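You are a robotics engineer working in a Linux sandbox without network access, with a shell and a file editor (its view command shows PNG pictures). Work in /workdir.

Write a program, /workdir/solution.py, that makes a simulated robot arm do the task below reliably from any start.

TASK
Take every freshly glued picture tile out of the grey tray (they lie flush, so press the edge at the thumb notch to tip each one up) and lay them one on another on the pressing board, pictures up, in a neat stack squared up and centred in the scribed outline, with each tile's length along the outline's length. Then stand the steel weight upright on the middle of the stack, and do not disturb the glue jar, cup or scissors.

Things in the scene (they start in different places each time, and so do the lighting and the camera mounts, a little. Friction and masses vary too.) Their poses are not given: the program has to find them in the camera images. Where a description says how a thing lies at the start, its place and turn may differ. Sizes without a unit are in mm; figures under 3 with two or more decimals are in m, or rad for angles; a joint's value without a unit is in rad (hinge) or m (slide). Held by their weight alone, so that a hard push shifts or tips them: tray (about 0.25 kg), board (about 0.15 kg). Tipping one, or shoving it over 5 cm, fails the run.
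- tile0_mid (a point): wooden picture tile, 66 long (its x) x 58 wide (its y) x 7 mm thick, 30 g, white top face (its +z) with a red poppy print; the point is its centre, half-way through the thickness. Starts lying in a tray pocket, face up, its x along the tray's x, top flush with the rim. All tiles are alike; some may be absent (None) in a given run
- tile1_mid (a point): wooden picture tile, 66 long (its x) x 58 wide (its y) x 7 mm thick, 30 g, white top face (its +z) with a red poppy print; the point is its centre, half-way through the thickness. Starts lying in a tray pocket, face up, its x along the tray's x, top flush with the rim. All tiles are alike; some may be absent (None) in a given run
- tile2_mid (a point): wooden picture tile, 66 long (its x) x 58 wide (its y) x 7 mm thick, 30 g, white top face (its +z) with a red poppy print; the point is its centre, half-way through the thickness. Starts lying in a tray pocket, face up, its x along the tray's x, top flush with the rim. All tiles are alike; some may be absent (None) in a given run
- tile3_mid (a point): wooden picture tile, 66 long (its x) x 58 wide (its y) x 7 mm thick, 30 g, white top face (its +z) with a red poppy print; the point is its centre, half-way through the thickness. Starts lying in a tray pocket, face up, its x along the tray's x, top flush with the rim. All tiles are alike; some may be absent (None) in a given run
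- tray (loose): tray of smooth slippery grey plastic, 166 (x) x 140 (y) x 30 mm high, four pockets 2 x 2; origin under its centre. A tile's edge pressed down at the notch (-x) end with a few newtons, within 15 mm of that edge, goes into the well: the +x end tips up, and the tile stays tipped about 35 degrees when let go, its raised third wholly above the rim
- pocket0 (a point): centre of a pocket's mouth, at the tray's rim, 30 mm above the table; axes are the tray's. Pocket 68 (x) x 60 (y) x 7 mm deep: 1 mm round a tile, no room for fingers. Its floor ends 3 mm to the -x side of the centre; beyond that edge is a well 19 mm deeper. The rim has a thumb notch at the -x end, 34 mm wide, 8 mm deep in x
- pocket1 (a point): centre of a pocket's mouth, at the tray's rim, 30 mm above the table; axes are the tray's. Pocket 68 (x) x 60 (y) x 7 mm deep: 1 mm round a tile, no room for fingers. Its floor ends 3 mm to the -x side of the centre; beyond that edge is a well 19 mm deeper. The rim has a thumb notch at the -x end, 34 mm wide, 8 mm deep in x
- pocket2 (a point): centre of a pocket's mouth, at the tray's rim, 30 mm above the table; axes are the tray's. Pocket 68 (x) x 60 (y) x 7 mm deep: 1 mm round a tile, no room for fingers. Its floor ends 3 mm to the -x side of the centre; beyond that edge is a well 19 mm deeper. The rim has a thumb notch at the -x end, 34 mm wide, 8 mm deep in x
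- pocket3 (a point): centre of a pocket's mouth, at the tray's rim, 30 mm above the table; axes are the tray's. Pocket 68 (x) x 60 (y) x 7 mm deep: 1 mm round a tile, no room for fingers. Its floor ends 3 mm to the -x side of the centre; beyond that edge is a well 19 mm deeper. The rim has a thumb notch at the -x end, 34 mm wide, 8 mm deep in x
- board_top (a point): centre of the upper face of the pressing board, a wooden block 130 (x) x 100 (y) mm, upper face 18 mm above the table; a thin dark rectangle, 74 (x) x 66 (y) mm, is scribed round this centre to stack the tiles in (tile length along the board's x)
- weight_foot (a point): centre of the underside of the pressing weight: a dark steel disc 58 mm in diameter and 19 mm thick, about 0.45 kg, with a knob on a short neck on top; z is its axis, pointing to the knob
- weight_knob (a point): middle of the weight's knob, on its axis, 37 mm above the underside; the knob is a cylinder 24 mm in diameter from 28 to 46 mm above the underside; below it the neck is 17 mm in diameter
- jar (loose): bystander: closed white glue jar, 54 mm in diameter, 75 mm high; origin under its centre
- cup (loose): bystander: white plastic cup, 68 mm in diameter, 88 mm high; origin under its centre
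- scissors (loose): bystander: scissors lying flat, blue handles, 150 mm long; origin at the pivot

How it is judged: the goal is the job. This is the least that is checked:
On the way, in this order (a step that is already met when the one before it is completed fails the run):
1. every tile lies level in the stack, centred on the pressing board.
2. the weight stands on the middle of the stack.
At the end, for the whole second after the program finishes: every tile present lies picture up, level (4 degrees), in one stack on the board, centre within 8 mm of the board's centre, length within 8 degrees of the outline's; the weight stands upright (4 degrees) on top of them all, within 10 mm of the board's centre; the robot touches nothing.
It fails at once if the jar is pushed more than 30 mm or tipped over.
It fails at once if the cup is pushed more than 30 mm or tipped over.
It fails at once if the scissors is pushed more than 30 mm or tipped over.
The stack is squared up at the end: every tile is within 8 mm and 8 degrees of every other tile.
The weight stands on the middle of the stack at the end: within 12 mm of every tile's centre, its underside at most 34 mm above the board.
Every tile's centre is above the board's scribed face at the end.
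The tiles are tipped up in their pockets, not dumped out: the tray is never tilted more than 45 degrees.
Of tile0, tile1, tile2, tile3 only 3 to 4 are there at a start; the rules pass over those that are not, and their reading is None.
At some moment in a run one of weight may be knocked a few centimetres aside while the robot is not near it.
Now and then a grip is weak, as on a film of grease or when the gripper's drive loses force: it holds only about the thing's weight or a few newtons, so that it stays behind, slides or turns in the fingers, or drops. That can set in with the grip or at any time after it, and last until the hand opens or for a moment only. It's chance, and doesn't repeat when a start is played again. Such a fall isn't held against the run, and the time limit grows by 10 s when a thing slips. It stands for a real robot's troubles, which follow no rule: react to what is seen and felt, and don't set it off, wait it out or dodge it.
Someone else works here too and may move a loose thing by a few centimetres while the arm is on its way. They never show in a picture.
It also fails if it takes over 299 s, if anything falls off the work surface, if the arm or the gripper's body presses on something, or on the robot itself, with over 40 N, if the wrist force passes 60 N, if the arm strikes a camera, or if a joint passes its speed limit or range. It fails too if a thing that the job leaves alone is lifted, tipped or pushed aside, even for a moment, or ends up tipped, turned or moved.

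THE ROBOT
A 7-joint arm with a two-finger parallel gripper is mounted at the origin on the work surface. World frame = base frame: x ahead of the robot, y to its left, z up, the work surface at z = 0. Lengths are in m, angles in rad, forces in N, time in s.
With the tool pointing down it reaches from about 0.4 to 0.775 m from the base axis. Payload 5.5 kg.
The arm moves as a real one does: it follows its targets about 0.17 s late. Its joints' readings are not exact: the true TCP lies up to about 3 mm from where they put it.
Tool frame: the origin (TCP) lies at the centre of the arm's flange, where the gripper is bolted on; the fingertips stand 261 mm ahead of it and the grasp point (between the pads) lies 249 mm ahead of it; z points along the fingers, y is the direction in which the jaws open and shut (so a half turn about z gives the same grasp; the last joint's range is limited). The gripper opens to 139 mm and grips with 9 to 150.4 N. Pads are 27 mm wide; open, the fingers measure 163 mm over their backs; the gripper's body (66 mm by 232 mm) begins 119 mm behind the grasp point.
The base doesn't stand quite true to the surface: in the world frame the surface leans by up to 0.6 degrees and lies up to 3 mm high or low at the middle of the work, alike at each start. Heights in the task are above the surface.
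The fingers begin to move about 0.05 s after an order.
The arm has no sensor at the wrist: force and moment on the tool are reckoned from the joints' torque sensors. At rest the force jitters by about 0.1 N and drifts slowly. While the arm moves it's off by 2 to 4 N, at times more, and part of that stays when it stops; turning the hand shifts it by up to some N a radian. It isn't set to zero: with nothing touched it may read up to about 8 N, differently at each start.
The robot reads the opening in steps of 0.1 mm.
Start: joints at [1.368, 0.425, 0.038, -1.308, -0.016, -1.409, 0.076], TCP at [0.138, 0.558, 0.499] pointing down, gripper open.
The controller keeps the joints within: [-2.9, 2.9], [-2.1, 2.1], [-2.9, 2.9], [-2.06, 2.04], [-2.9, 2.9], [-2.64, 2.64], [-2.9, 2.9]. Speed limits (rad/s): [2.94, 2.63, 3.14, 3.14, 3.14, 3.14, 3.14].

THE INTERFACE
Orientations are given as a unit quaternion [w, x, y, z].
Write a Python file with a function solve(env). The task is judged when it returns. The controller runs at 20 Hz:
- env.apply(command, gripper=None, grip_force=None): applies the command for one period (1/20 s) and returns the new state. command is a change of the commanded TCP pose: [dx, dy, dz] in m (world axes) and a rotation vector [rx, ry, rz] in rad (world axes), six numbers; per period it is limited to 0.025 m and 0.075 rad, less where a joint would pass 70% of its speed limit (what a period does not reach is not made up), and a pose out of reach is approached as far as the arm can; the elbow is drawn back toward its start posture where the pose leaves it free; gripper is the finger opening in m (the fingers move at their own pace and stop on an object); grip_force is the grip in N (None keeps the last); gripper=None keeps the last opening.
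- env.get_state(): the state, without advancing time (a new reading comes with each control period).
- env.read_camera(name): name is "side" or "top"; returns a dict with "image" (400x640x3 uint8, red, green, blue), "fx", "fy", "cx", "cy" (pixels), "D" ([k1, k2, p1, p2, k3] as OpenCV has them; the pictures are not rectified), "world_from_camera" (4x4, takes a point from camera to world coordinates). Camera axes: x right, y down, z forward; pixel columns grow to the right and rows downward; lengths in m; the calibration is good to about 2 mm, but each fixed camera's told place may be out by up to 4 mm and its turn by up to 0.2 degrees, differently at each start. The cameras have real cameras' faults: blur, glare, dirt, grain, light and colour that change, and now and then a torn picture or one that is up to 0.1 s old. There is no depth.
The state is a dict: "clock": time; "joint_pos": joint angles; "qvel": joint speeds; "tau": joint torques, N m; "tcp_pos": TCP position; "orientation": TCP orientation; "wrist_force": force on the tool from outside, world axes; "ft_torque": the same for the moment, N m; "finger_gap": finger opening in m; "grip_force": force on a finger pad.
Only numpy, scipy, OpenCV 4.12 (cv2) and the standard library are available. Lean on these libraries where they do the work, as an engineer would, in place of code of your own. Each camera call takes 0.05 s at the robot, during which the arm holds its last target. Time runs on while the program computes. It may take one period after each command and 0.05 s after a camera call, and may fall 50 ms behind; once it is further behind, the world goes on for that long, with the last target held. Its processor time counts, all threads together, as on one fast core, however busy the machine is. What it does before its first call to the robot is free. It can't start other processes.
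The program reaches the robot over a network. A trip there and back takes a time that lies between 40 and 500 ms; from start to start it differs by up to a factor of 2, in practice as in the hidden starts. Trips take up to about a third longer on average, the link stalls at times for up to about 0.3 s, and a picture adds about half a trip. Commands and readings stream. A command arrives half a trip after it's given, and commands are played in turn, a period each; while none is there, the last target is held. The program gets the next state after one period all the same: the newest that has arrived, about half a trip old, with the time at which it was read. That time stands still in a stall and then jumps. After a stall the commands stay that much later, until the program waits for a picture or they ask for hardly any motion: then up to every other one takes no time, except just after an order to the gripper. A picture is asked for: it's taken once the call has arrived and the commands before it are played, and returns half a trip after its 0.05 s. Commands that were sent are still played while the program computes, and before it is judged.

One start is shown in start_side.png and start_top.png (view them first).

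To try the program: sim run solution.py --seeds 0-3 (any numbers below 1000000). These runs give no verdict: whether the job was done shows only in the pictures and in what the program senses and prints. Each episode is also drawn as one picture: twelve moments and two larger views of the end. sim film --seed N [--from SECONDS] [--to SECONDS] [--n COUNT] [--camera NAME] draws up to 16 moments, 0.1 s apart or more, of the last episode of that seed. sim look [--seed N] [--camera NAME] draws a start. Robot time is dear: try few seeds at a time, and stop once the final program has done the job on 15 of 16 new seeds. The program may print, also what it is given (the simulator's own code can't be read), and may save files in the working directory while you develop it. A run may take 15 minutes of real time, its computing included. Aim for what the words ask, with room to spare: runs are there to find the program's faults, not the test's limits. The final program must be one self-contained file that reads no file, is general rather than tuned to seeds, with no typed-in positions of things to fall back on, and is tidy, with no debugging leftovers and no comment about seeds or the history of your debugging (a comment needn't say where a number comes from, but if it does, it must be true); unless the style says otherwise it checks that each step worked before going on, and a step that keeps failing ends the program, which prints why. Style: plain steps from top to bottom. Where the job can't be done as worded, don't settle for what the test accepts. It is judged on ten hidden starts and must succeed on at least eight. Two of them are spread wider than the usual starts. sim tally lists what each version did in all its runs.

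View /workdir/start_side.png

View /workdir/start_top.png

```bash
cd /workdir; ls -la; sim --help; sim run --help; sim look --help; sim film --help; nproc; python3 -c "import matplotlib; print(1)"
```

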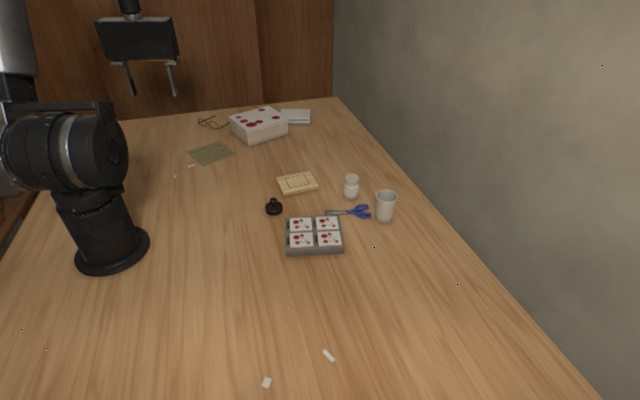

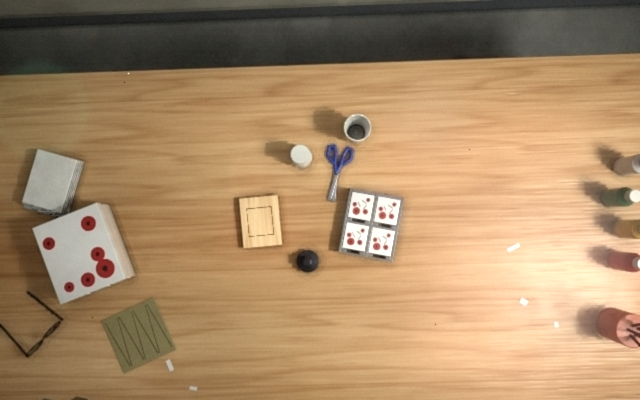

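```text
total 588
drwxr-xr-x  3 agent agent   4096 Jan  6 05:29 .
drwxr-xr-x 23 root  root    4096 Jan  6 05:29 ..
drwxr-xr-x  2 agent agent   4096 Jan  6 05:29 pics
-rw-r--r--  1 agent agent 275535 Jan  1  1970 start_side.png
-rw-r--r--  1 agent agent 307508 Jan  1  1970 start_top.png
usage: sim [-h] {run,look,film,tally} ...

positional arguments:
  {run,look,film,tally}

options:
  -h, --help            show this help message and exit
usage: sim run [-h] [--seeds SEEDS] [--film] program

positional arguments:
  program

options:
  -h, --help     show this help message and exit
  --seeds SEEDS
  --film
usage: sim look [-h] [--seed SEED] [--camera CAMERA]

options:
  -h, --help       show this help message and exit
  --seed SEED
  --camera CAMERA
usage: sim film [-h] [--seed SEED] [--from START] [--to STOP] [--n N]
                [--camera CAMERA]

options:
  -h, --help       show this help message and exit
  --seed SEED
  --from START
  --to STOP
  --n N
  --camera CAMERA
4
Traceback (most recent call last):
  File "<string>", line 1, in <module>
    import matplotlib; print(1)
    ^^^^^^^^^^^^^^^^^
ModuleNotFoundError: No module named 'matplotlib'
```

```bash
cd /workdir; mkdir -p data; cat > grab.py <<'E'
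import numpy as np, pickle, time, os
def solve(env):
    s=env.get_state(); print(s)
    out={'state':s}
    for n in ('top','side'):
        out[n]=[env.read_camera(n) for i in range(5)]
        print({k:v for k,v in out[n][0].items() if k!='image'})
    print(env.get_state()['clock'])
    k=len(os.listdir('/workdir/data'))
    pickle.dump(out,open('/workdir/data/g%03d.pkl'%k,'wb'))
E
time sim run grab.py --seeds 0-1; ls pics data; time sim look --seed 2; sim tally
```

```text
seed 0: ran (3.83 s)
  peaks (forces smoothed over 0.04 s; joint_speed as a share of its limit): {'wrist_N': 0.04, 'joint_speed': 0.0}
  printed:
    {'clock': 0.0, 'joint_pos': array([ 1.367579  ,  0.42477253,  0.03770933, -1.30897728, -0.01553671,
           -1.40886659,  0.0764413 ]), 'qvel': array([-0.00138074, -0.00065205, -0.00095368,  0.00060217,  0.00063812,
            0.00127867,  0.00040162]), 'tau': array([  0.71794628, -73.44100223,  -2.4732221 ,  26.14737317,
            -1.3936795 ,  -0.61941844,  -0.07363889]), 'tcp_pos': array([0.13813682, 0.55798418, 0.49913018]), 'orientation': array([ 1.72602716e-04,  7.87528735e-01,  6.16277816e-01, -3.41446215e-04]), 'wrist_force': array([ 1.71054059,  1.72842861, -2.79565331]), 'ft_torque': array([ 0.22610133, -0.41032567, -0.11637555]), 'grip_force': 0.0, 'finger_gap': 0.138645}
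    {'fx': 536.05, 'fy': 536.05, 'cx': 319.5, 'cy': 199.5, 'D': array([0., 0., 0., 0., 0.]), 'world_from_camera': array([[-0.00592917, -0.99747304,  0.07079817,  0.55881638],
           [-0.99993821,  0.0052483 , -0.00979921,  0.00298672],
           [ 0.00940287, -0.0708519 , -0.99744253,  1.39069858],
           [ 0.        ,  0.        ,  0.        ,  1.        ]])}
    {'fx': 360.09444444444443, 'fy': 359.6388888888889, 'cx': 323.3777777777778, 'cy': 199.73888888888888, 'D': array([-0.0562 ,  0.06441,  0.0006 ,  0.00081, -0.02084]), 'world_from_camera': array([[ 0.94970694, -0.17943563,  0.25663121,  0.36465328],
           [-0.31297052, -0.57087491,  0.7590463 , -0.87481446],
           [ 0.01030437, -0.80118955, -0.59832193,  0.7343966 ],
           [ 0.        ,  0.        ,  0.        ,  1.        ]])}
    2.475
seed 1: ran (3.2 s)
  peaks (forces smoothed over 0.04 s; joint_speed as a share of its limit): {'wrist_N': 0.04, 'joint_speed': 0.0}
  printed:
    {'clock': 0.0, 'joint_pos': array([ 1.36760568,  0.42479698,  0.03767212, -1.30900384, -0.01552918,
           -1.40879603,  0.07638857]), 'qvel': array([-0.00118713, -0.00016036,  0.00157227,  0.00174752,  0.00080431,
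            0.00027371,  0.00078092]), 'tau': array([ 2.83984789e-01, -7.18202768e+01, -2.40120758e+00,  2.70306812e+01,
           -1.86031810e+00,  7.03879640e-01, -6.56200881e-02]), 'tcp_pos': array([0.13813794, 0.55799134, 0.49910753]), 'orientation': array([ 1.68732279e-04,  7.87514968e-01,  6.16295413e-01, -3.32100341e-04]), 'wrist_force': array([-0.1733847 , -2.75947138, -0.75089206]), 'ft_torque': array([-0.1216853 ,  0.02922721, -0.10262247]), 'grip_force': 0.0, 'finger_gap': 0.138645}
    {'fx': 536.05, 'fy': 536.05, 'cx': 319.5, 'cy': 199.5, 'D': array([0., 0., 0., 0., 0.]), 'world_from_camera': array([[-0.02021173, -0.99667943,  0.07887716,  0.5437971 ],
           [-0.99977756,  0.01967282, -0.00760351,  0.01297823],
           [ 0.00602652, -0.0790133 , -0.99685535,  1.41327855],
           [ 0.        ,  0.        ,  0.        ,  1.        ]])}
    {'fx': 360.09444444444443, 'fy': 359.6388888888889, 'cx': 323.3777777777778, 'cy': 199.73888888888888, 'D': array([-0.0562 ,  0.06441,  0.0006 ,  0.00081, -0.02084]), 'world_from_camera': array([[ 0.94299871, -0.21678166,  0.25250575,  0.36417241],
           [-0.33221658, -0.56842485,  0.75267878, -0.86016904],
           [-0.01963642, -0.79366171, -0.60804236,  0.74846266],
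           [ 0.        ,  0.        ,  0.        ,  1.        ]])}
    1.8583
2 run
data:
g000.pkl
g001.pkl

pics:
picture: /workdir/pics/look_1.png
version 1, grab.py: 2 runs, on seeds 0-1; peak wrist force 0 N, highest fall 0 mm, largest shift of a thing to be left alone 0 mm
The program as it stands hasn't run.

real	0m4.596s
user	0m0.022s
sys	0m0.004s

real	0m1.486s
user	0m0.012s
sys	0m0.016s
```

```bash
cd /workdir; for s in 3 4 5 6 7 8 9 10 11 12 13; do sim look --seed $s --camera top; done; ls pics; python3 -c "
import cv2,glob
for f in glob.glob('pics/*'): print(f,cv2.imread(f).shape)"
```

View /workdir/pics/look_1.png

```text
picture: /workdir/pics/look_2.png
picture: /workdir/pics/look_3.png
picture: /workdir/pics/look_4.png
picture: /workdir/pics/look_5.png
picture: /workdir/pics/look_6.png
picture: /workdir/pics/look_7.png
picture: /workdir/pics/look_8.png
picture: /workdir/pics/look_9.png
picture: /workdir/pics/look_10.png
picture: /workdir/pics/look_11.png
picture: /workdir/pics/look_12.png
look_1.png
look_10.png
look_11.png
look_12.png
look_2.png
look_3.png
look_4.png
look_5.png
look_6.png
look_7.png
look_8.png
look_9.png
pics/look_12.png (400, 640, 3)
pics/look_5.png (400, 640, 3)
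pics/look_10.png (400, 640, 3)
pics/look_8.png (400, 640, 3)
pics/look_9.png (400, 640, 3)
pics/look_4.png (400, 640, 3)
pics/look_3.png (400, 640, 3)
pics/look_6.png (400, 640, 3)
pics/look_7.png (400, 640, 3)
pics/look_11.png (400, 640, 3)
pics/look_1.png (400, 640, 3)
pics/look_2.png (400, 640, 3)
```

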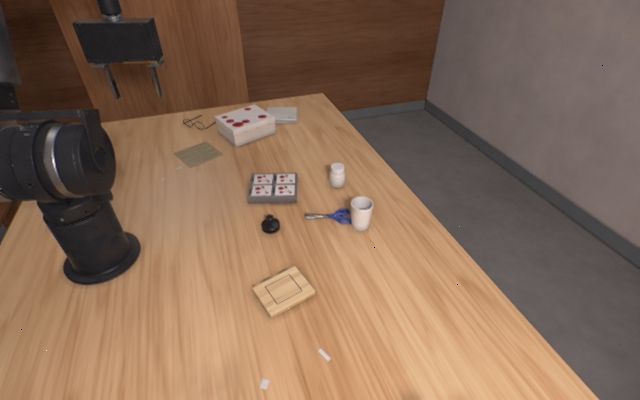

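```bash
cd /workdir; python3 -c "
import cv2,numpy as np,pickle
ims=[cv2.imread('pics/look_%d.png'%i)[80:340,140:500] for i in range(2,13)]
ims.append(pickle.load(open('data/g001.pkl','rb'))['top'][0]['image'][80:340,140:500,::-1])
cv2.imwrite('m.png',cv2.resize(np.vstack([np.hstack(ims[i:i+3]) for i in range(0,12,3)]),None,fx=1.5,fy=1.5,interpolation=cv2.INTER_CUBIC))
im=cv2.imread('start_top.png')[170:290,220:420]
im2=cv2.imread('start_side.png')[155:275,220:420]
cv2.imwrite('z.png',cv2.resize(np.vstack([im,im2]),None,fx=6,fy=6,interpolation=cv2.INTER_CUBIC))
"
```

View /workdir/m.png

View /workdir/z.png

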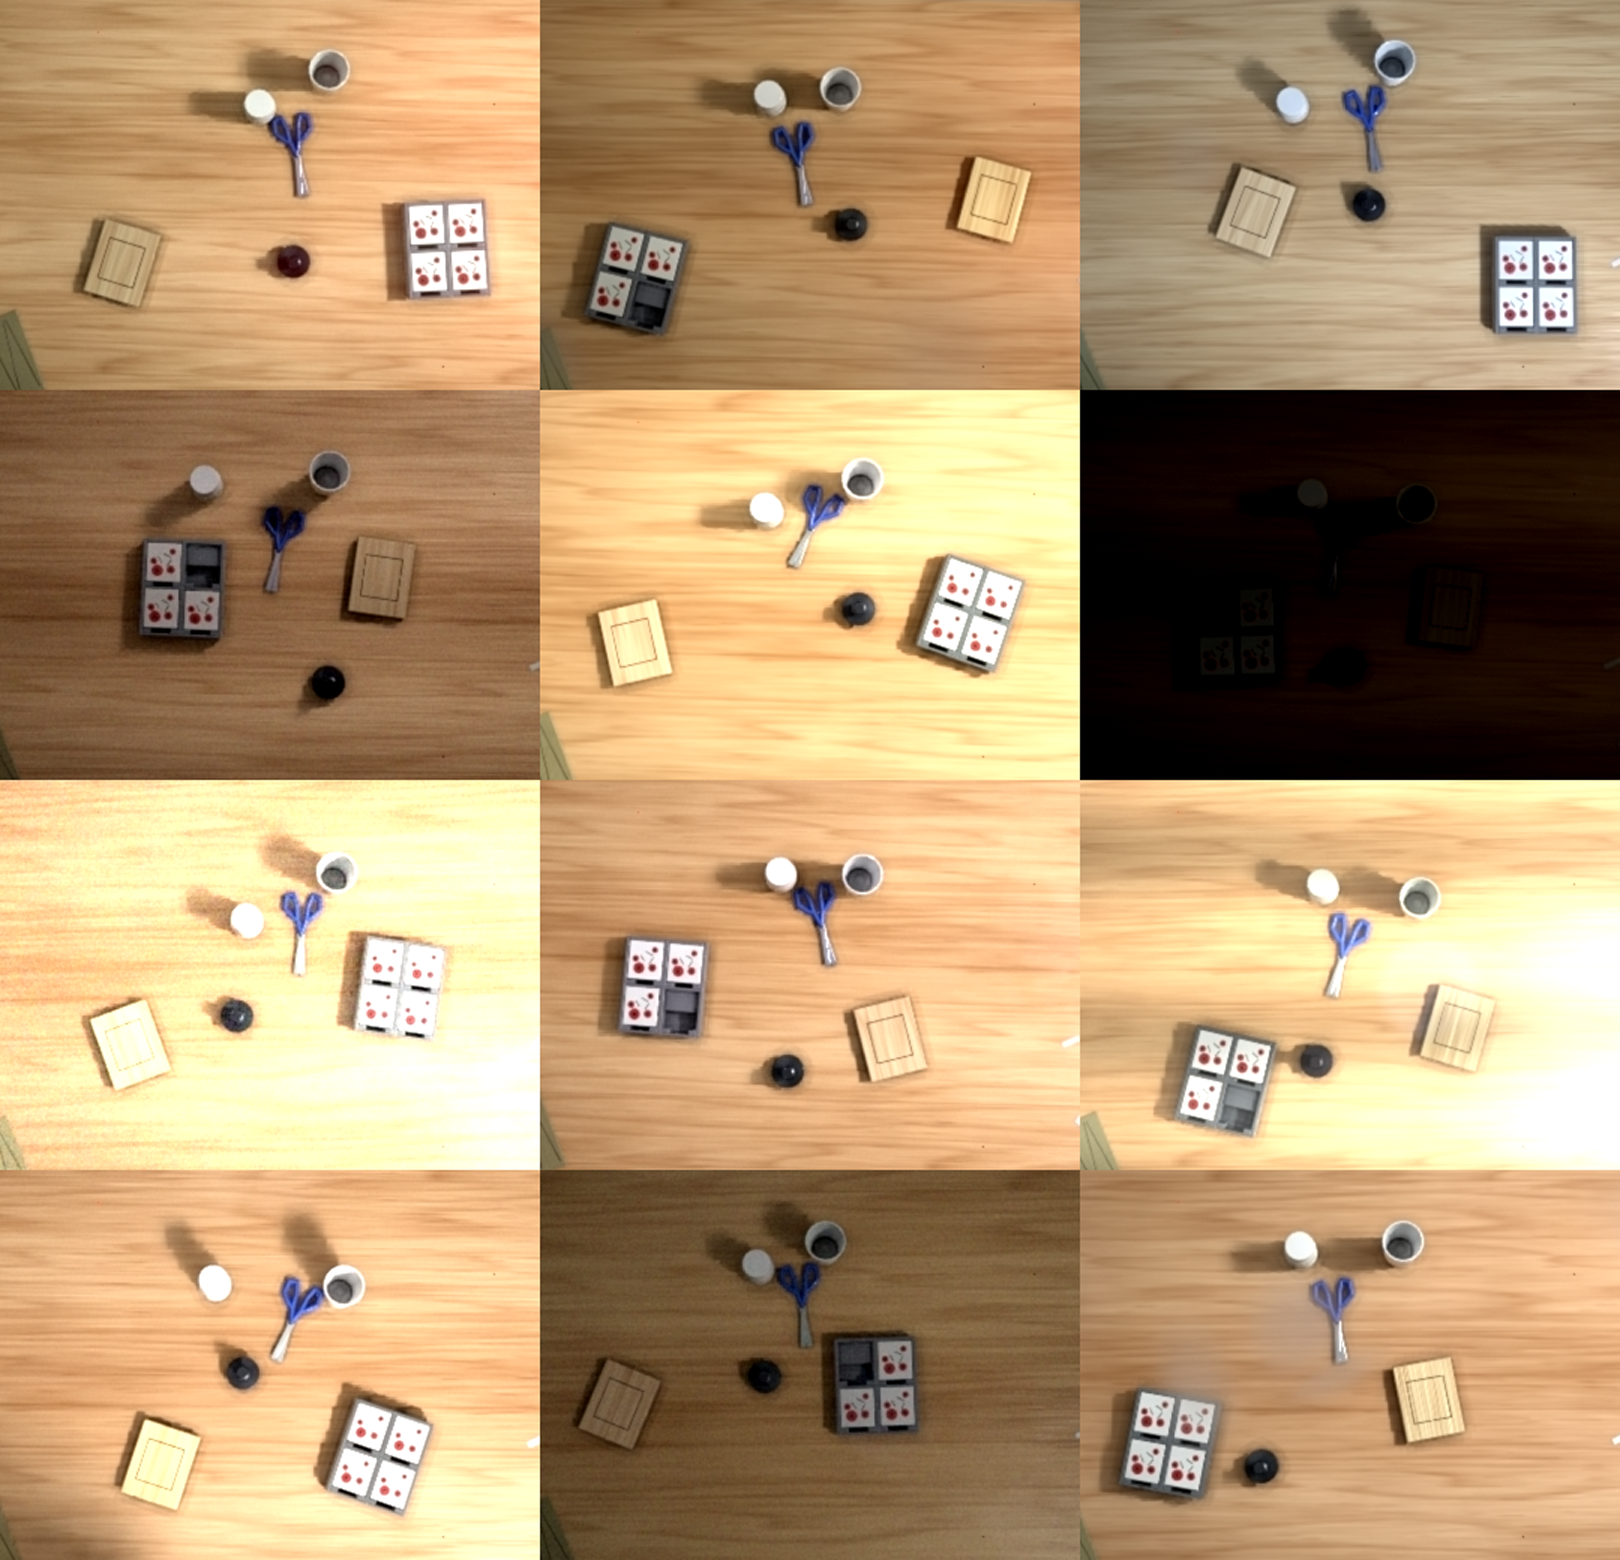

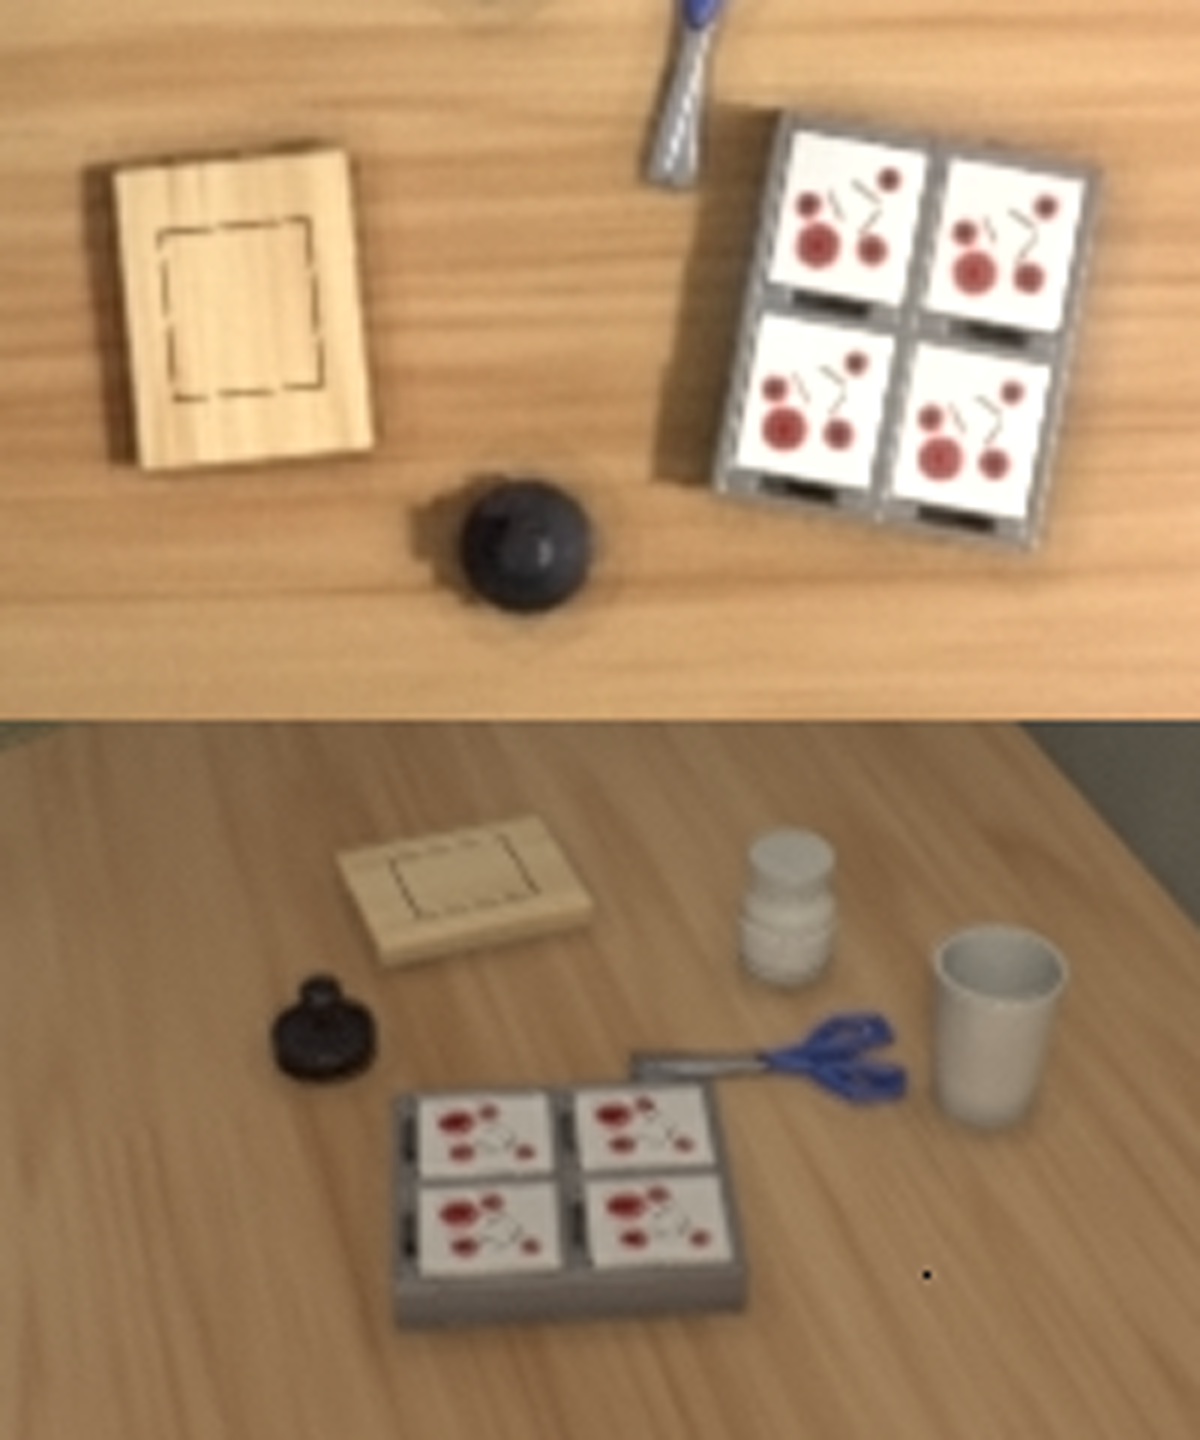

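```bash
cd /workdir; cat > ex1.py <<'E'
import numpy as np, pickle
from scipy.spatial.transform import Rotation as Ro
def solve(env):
    log=[];pics=[]
    s=env.get_state()
    P=s['tcp_pos'].copy(); R=Ro.from_quat(np.roll(s['orientation'],-1))
    def ori(yaw,tilt): return Ro.from_euler('z',yaw,degrees=True)*Ro.from_euler('y',-tilt,degrees=True)*Ro.from_euler('x',np.pi)
    def go(tip,Rt,g=None):
        nonlocal P,R
        p=np.array(tip)-Rt.apply([0,0,.261]); rv=(Rt*R.inv()).as_rotvec(); d=p-P
        n=int(max(np.linalg.norm(d)/.010,np.linalg.norm(rv)/.03,4))
        u=np.diff((1-np.cos(np.linspace(0,np.pi,n+1)))/2)
        for k in u: log.append(env.apply(np.r_[d*k,rv*k],g))
        for k in range(16): log.append(env.apply(np.zeros(6),g))
        s=log[-1]; Rn=Ro.from_quat(np.roll(s['orientation'],-1))
        print(tip,round(s['clock'],1),np.round((s['tcp_pos']-p)*1e3,1),np.round((Rn*Rt.inv()).as_rotvec(),3),np.round(s['joint_pos'],2),np.round(s['wrist_force'],1),s['finger_gap'])
        P,R=p,Rt
        if np.linalg.norm(s['tcp_pos']-p)>.003: P,R=s['tcp_pos'].copy(),Rn
        snap()
    def snap(): pics.append({'state':env.get_state(),'top':env.read_camera('top'),'side':env.read_camera('side')})
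    snap()
    go([.45,.3,.2],ori(20,0))
    go([.55,0,.13],ori(0,35),.08)
    go([.55,0,.13],ori(0,35),.0)
    go([.45,-.2,.10],ori(0,35),.08)
    go([.45,-.2,.10],ori(20,35),.0)
    go([.45,-.2,.10],ori(-20,35),.08)
    go([.45,-.45,.3],ori(0,0),.08)
    go([.45,-.55,.42],ori(0,0),.0)
    go([.45,-.55,.42],ori(-90,0),.05)
    go([.45,-.55,.42],ori(-90,0),.0)
    go([.45,-.3,.2],ori(0,0),.0)
    go([.45,0,.10],ori(0,20),.08)
    pickle.dump((log,pics),open('/workdir/data/ex1.pkl','wb'))
E
sim run ex1.py --seeds 7
```

```text
seed 7: ran (32.53 s)
  peaks (forces smoothed over 0.04 s; joint_speed as a share of its limit): {'wrist_N': 3.79, 'joint_speed': 0.67}; upsets: ['weight knocked at 11.9 s']
  printed:
    [0.45, 0.3, 0.2] 3.1 [-0.1  0.6  0.5] [ 0.001 -0.001  0.001] [ 0.79  0.43 -0.19 -1.43  0.08 -1.29  0.24] [ 0.6 -2.7 -0.5] 0.138645
    [0.55, 0, 0.13] 6.1 [1.4 6.4 2.7] [-0.001  0.012  0.008] [ 0.83  0.42 -0.89 -2.05  0.99 -0.33 -0.79] [-0.5 -3.4  1.1] 0.080028
    [0.55, 0, 0.13] 7.4 [ 0.   0.  -0.2] [-0.  0.  0.] [ 0.81  0.44 -0.92 -2.05  1.09 -0.35 -0.91] [-0.5 -3.4  1.3] 0.000468
    [0.45, -0.2, 0.1] 9.7 [17.5  7.5  6.8] [ 0.009  0.028 -0.004] [ 0.15  0.84 -1.31 -2.04  1.59 -1.2  -1.9 ] [-1.9 -3.8  1.2] 0.080028
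    [0.45, -0.2, 0.1] 11.4 [ 0.1 -0.3  0.2] [-0. -0. -0.] [-0.18  0.82 -1.13 -1.9   1.43 -1.38 -2.26] [ 1.1 -5.1  0.6] 0.000468
    [0.45, -0.2, 0.1] 14.0 [ 27.8 -23.   19.6] [0.022 0.024 0.008] [ 0.39  0.86 -1.39 -2.05  1.62 -0.97 -1.44] [-0.8 -3.4  0.2] 0.080028
    [0.45, -0.45, 0.3] 17.1 [-1.1  0.6 -2.1] [ 0.002  0.005 -0.002] [-0.51  0.77 -0.63 -0.75  0.42 -1.72 -0.93] [-0.1 -3.6 -0.6] 0.080028
    [0.45, -0.55, 0.42] 19.0 [-10.6  20.9 -21.2] [-0.008 -0.052 -0.048] [-0.94  1.03 -0.77  0.19  0.91 -2.2  -0.7 ] [-0.2 -5.2 -1.1] 0.000468
    [0.45, -0.55, 0.42] 22.7 [-14.2  17.  -13.5] [-0.02  -0.003  0.005] [-1.14  0.96 -1.61  0.34  1.82 -2.11  0.82] [-0.8 -3.   0.2] 0.049958999999999996
    [0.45, -0.55, 0.42] 24.1 [-13.7  17.  -13.3] [-0.016 -0.012  0.   ] [-1.14  0.96 -1.62  0.34  1.84 -2.1   0.83] [-2.  -3.5 -1.3] 0.000468
    [0.45, -0.3, 0.2] 27.9 [-0.1 -0.1  0. ] [ 0. -0. -0.] [-0.17  0.57 -0.59 -1.33  0.31 -1.33 -0.76] [ 0.4 -4.7  0.3] 0.000468
    [0.45, 0, 0.1] 30.8 [-0.  -0.5  0.2] [ 0.001 -0.001 -0.001] [ 0.91  0.44 -0.98 -2.05  0.69 -0.56 -0.49] [-1.3 -2.6  0.1] 0.080028
seed 7 drawn, picture: /workdir/pics/film_3_7.png
1 run
```

```bash
cd /workdir; python3 -c "
import cv2,numpy as np,pickle
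log,pics=pickle.load(open('data/ex1.pkl','rb'))
print([ (p['top']['image'].mean().round(),p['side']['image'].mean().round()) for p in pics])
def g(im): 
    im=im.astype(float); return np.clip(255*(im/np.percentile(im,99.5))**.7,0,255).astype('u1')[...,::-1]
cv2.imwrite('m.png',np.vstack([np.hstack([g(pics[i][c]['image']) for i in r]) for r in ((0,2,4),(8,9,10)) for c in ('top','side')]))
"
```

View /workdir/m.png

View /workdir/pics/film_3_7.png

```text
[(np.float64(136.0), np.float64(137.0)), (np.float64(136.0), np.float64(139.0)), (np.float64(143.0), np.float64(141.0)), (np.float64(143.0), np.float64(140.0)), (np.float64(114.0), np.float64(142.0)), (np.float64(174.0), np.float64(143.0)), (np.float64(134.0), np.float64(143.0)), (np.float64(126.0), np.float64(140.0)), (np.float64(130.0), np.float64(146.0)), (np.float64(134.0), np.float64(148.0)), (np.float64(137.0), np.float64(148.0)), (np.float64(139.0), np.float64(140.0)), (np.float64(142.0), np.float64(141.0))]
```

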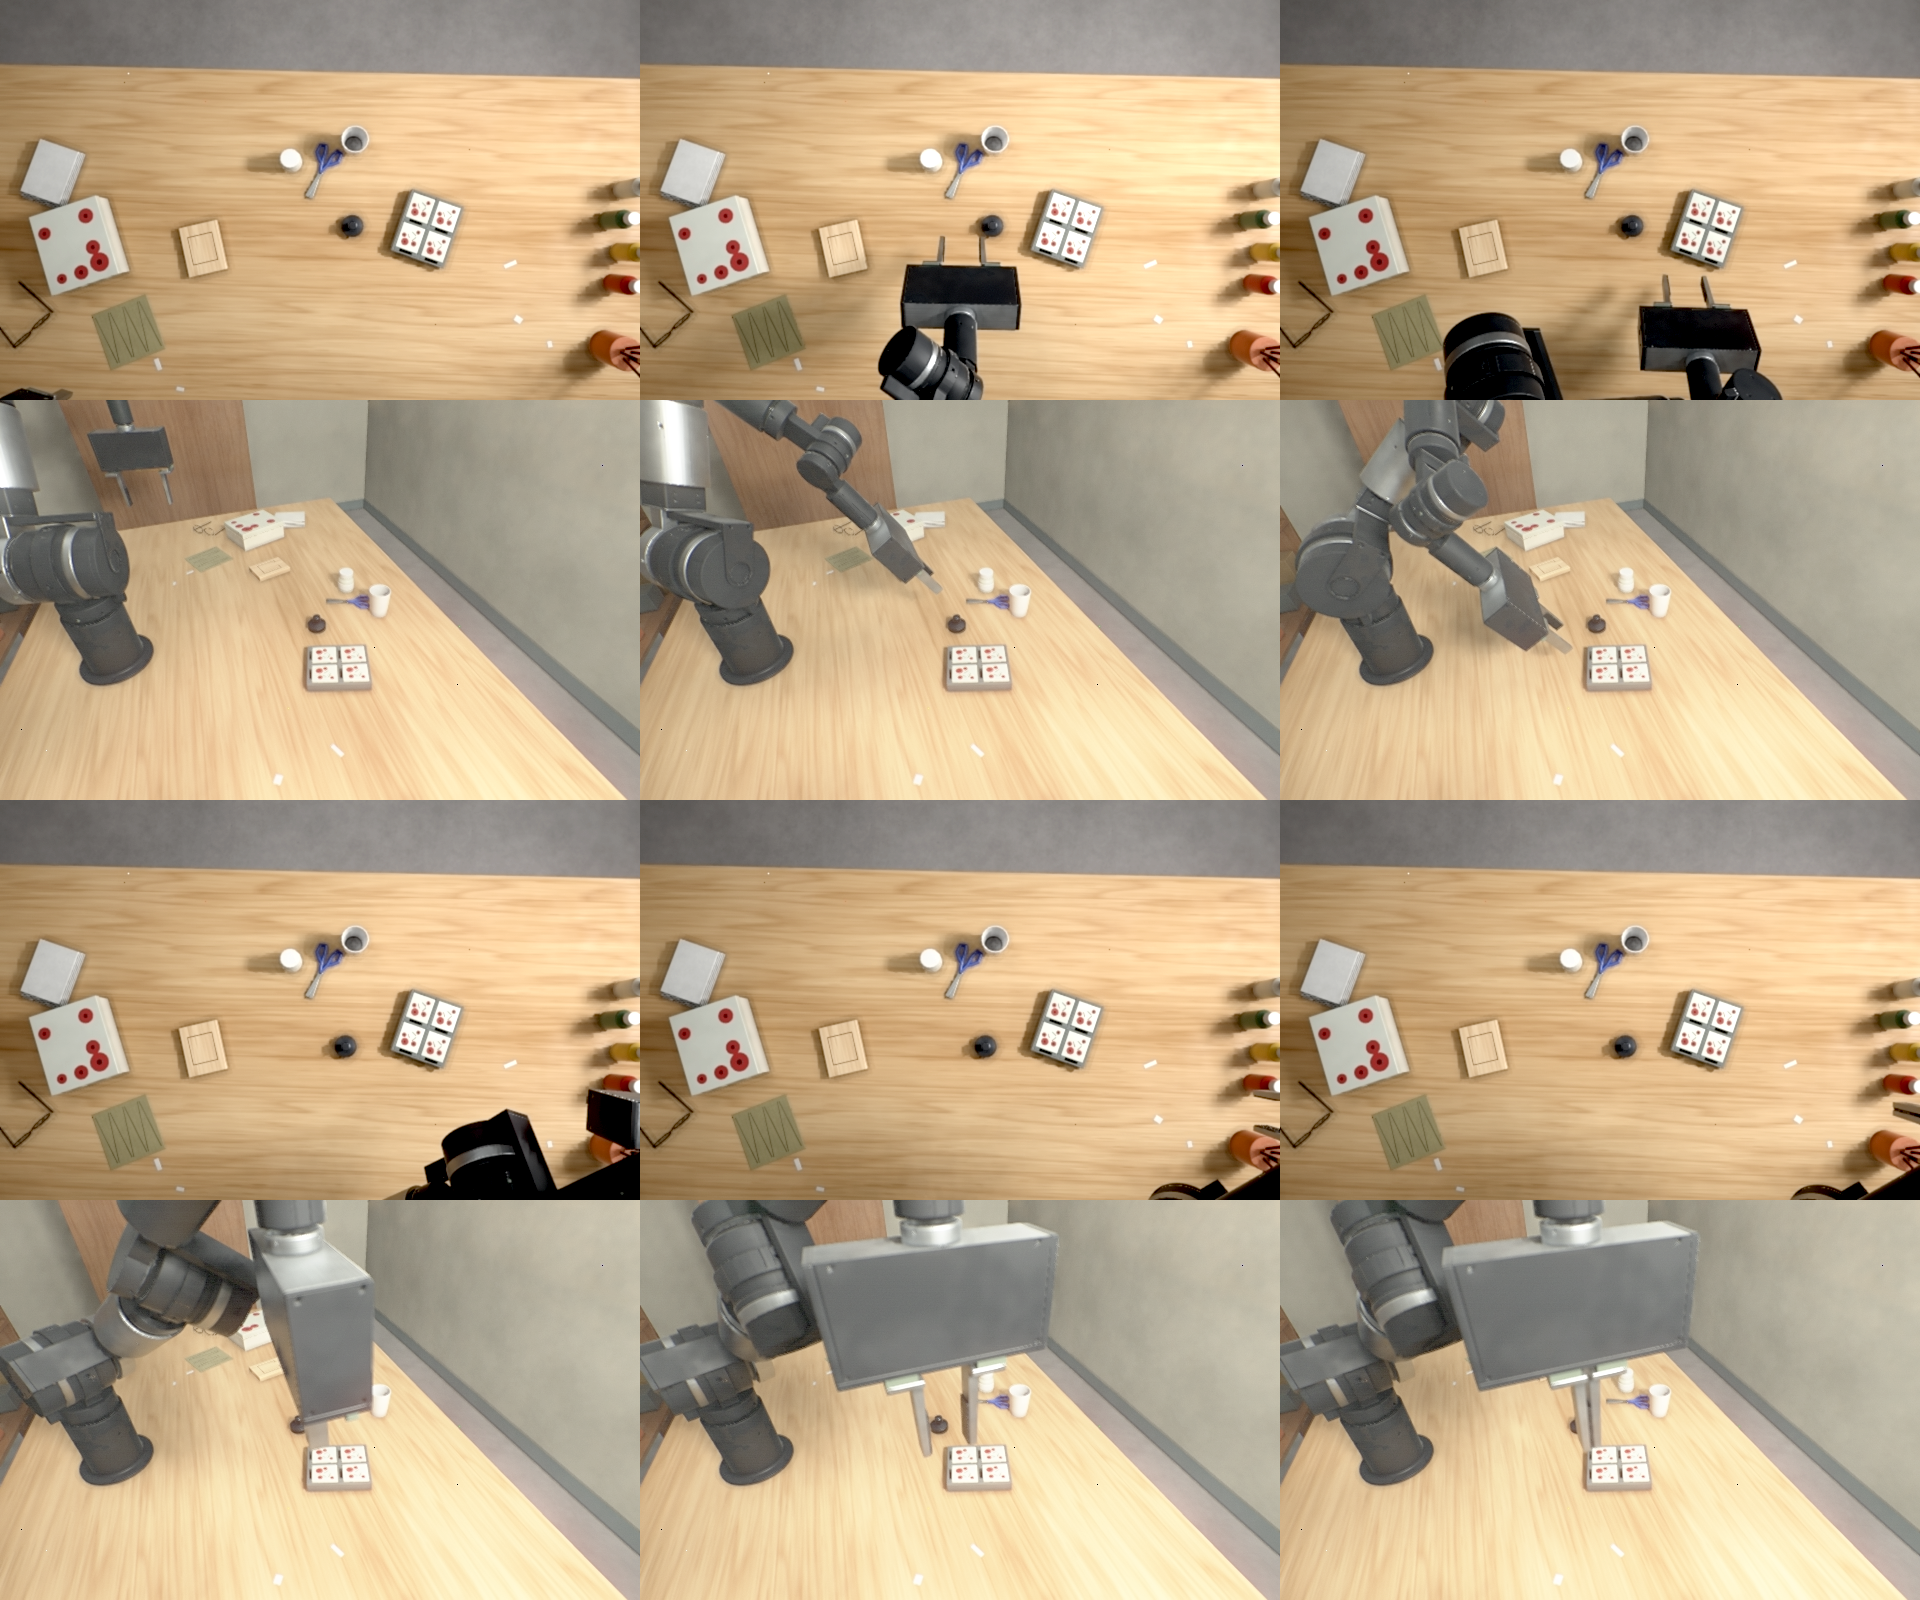

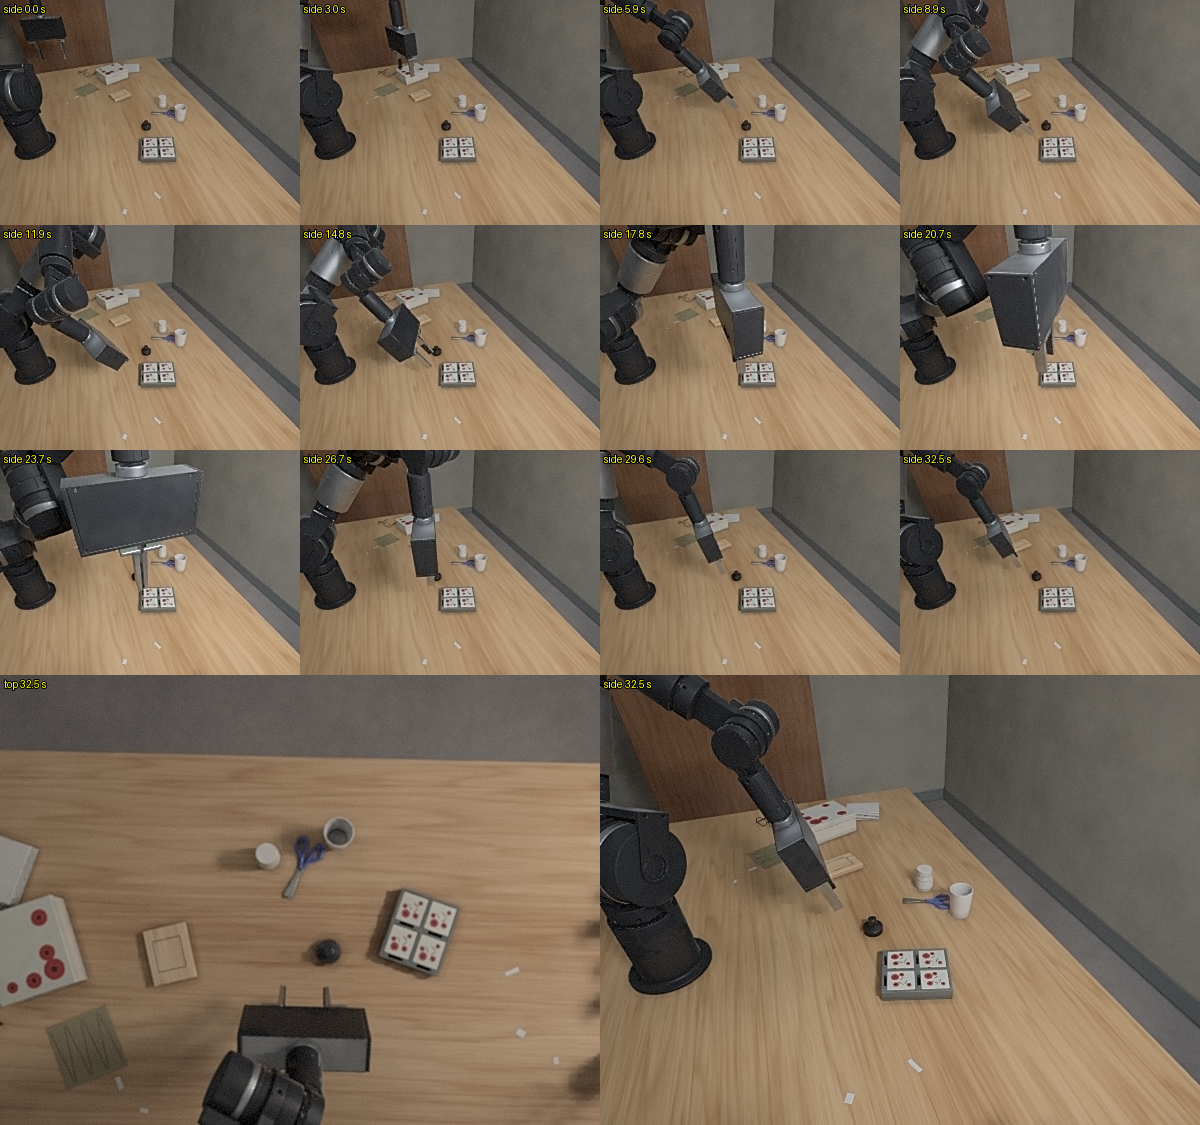

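```bash
cd /workdir; cat > kin.py <<'E'
import numpy as np,pickle
from scipy.spatial.transform import Rotation as Ro
from scipy.optimize import least_squares
log,pics=pickle.load(open('data/ex1.pkl','rb'))
L=log[::5]
Q=np.array([s['joint_pos'] for s in L]);P=np.array([s['tcp_pos'] for s in L]);R=Ro.from_quat(np.roll(np.array([s['orientation'] for s in L]),-1,1))
import itertools
best=[]
for sg in itertools.product([1,-1],repeat=6):
    sg=(1,)+sg; r=Ro.identity(len(Q)); Rs=[r]
    for i,a in enumerate('zyzyzyz'):
        r=r*Ro.from_euler(a,sg[i]*Q[:,i]); Rs.append(r)
    d=r.inv()*R; e=(d*d.mean().inv()).magnitude().mean()
    best.append((e,sg,d.mean().as_rotvec(),Rs))
best.sort(key=lambda b:b[0]); e,sg,off,Rs=best[0]; print(e,sg,off)
A=np.concatenate([r.as_matrix() for r in Rs],2).reshape(-1,24)
x=np.linalg.lstsq(A,P.ravel(),rcond=1e-4)[0]; print(x.reshape(8,3).round(4),np.abs(A@x-P.ravel()).max())
E
python3 kin.py; python3 -c "
import cv2,numpy as np,pickle
log,pics=pickle.load(open('data/ex1.pkl','rb'))
def z(i,c,x,y): return cv2.resize(pics[i][c]['image'][y:y+110,x:x+130,::-1],None,fx=4,fy=4,interpolation=cv2.INTER_CUBIC)
cv2.imwrite('z.png',np.vstack([np.hstack([z(9,'side',235,155),z(10,'side',245,155),z(4,'side',220,170)]),np.hstack([z(2,'top',260,190),z(3,'top',260,190),z(12,'top',260,240)])]))
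"
```

View /workdir/z.png

```text
2.4702920473601957e-16 (1, 1, 1, -1, 1, -1, 1) [ 2.81074786e-18 -0.00000000e+00  3.14159265e+00]
[[-0.     -0.      0.1618]
 [-0.      0.0496  0.1618]
 [-0.      0.0496  0.2335]
 [ 0.     -0.0381  0.2335]
 [ 0.     -0.0381  0.1913]
 [ 0.     -0.0299  0.1913]
 [ 0.     -0.0299  0.0934]
 [ 0.     -0.      0.0934]] 1.4432899320127035e-15
```

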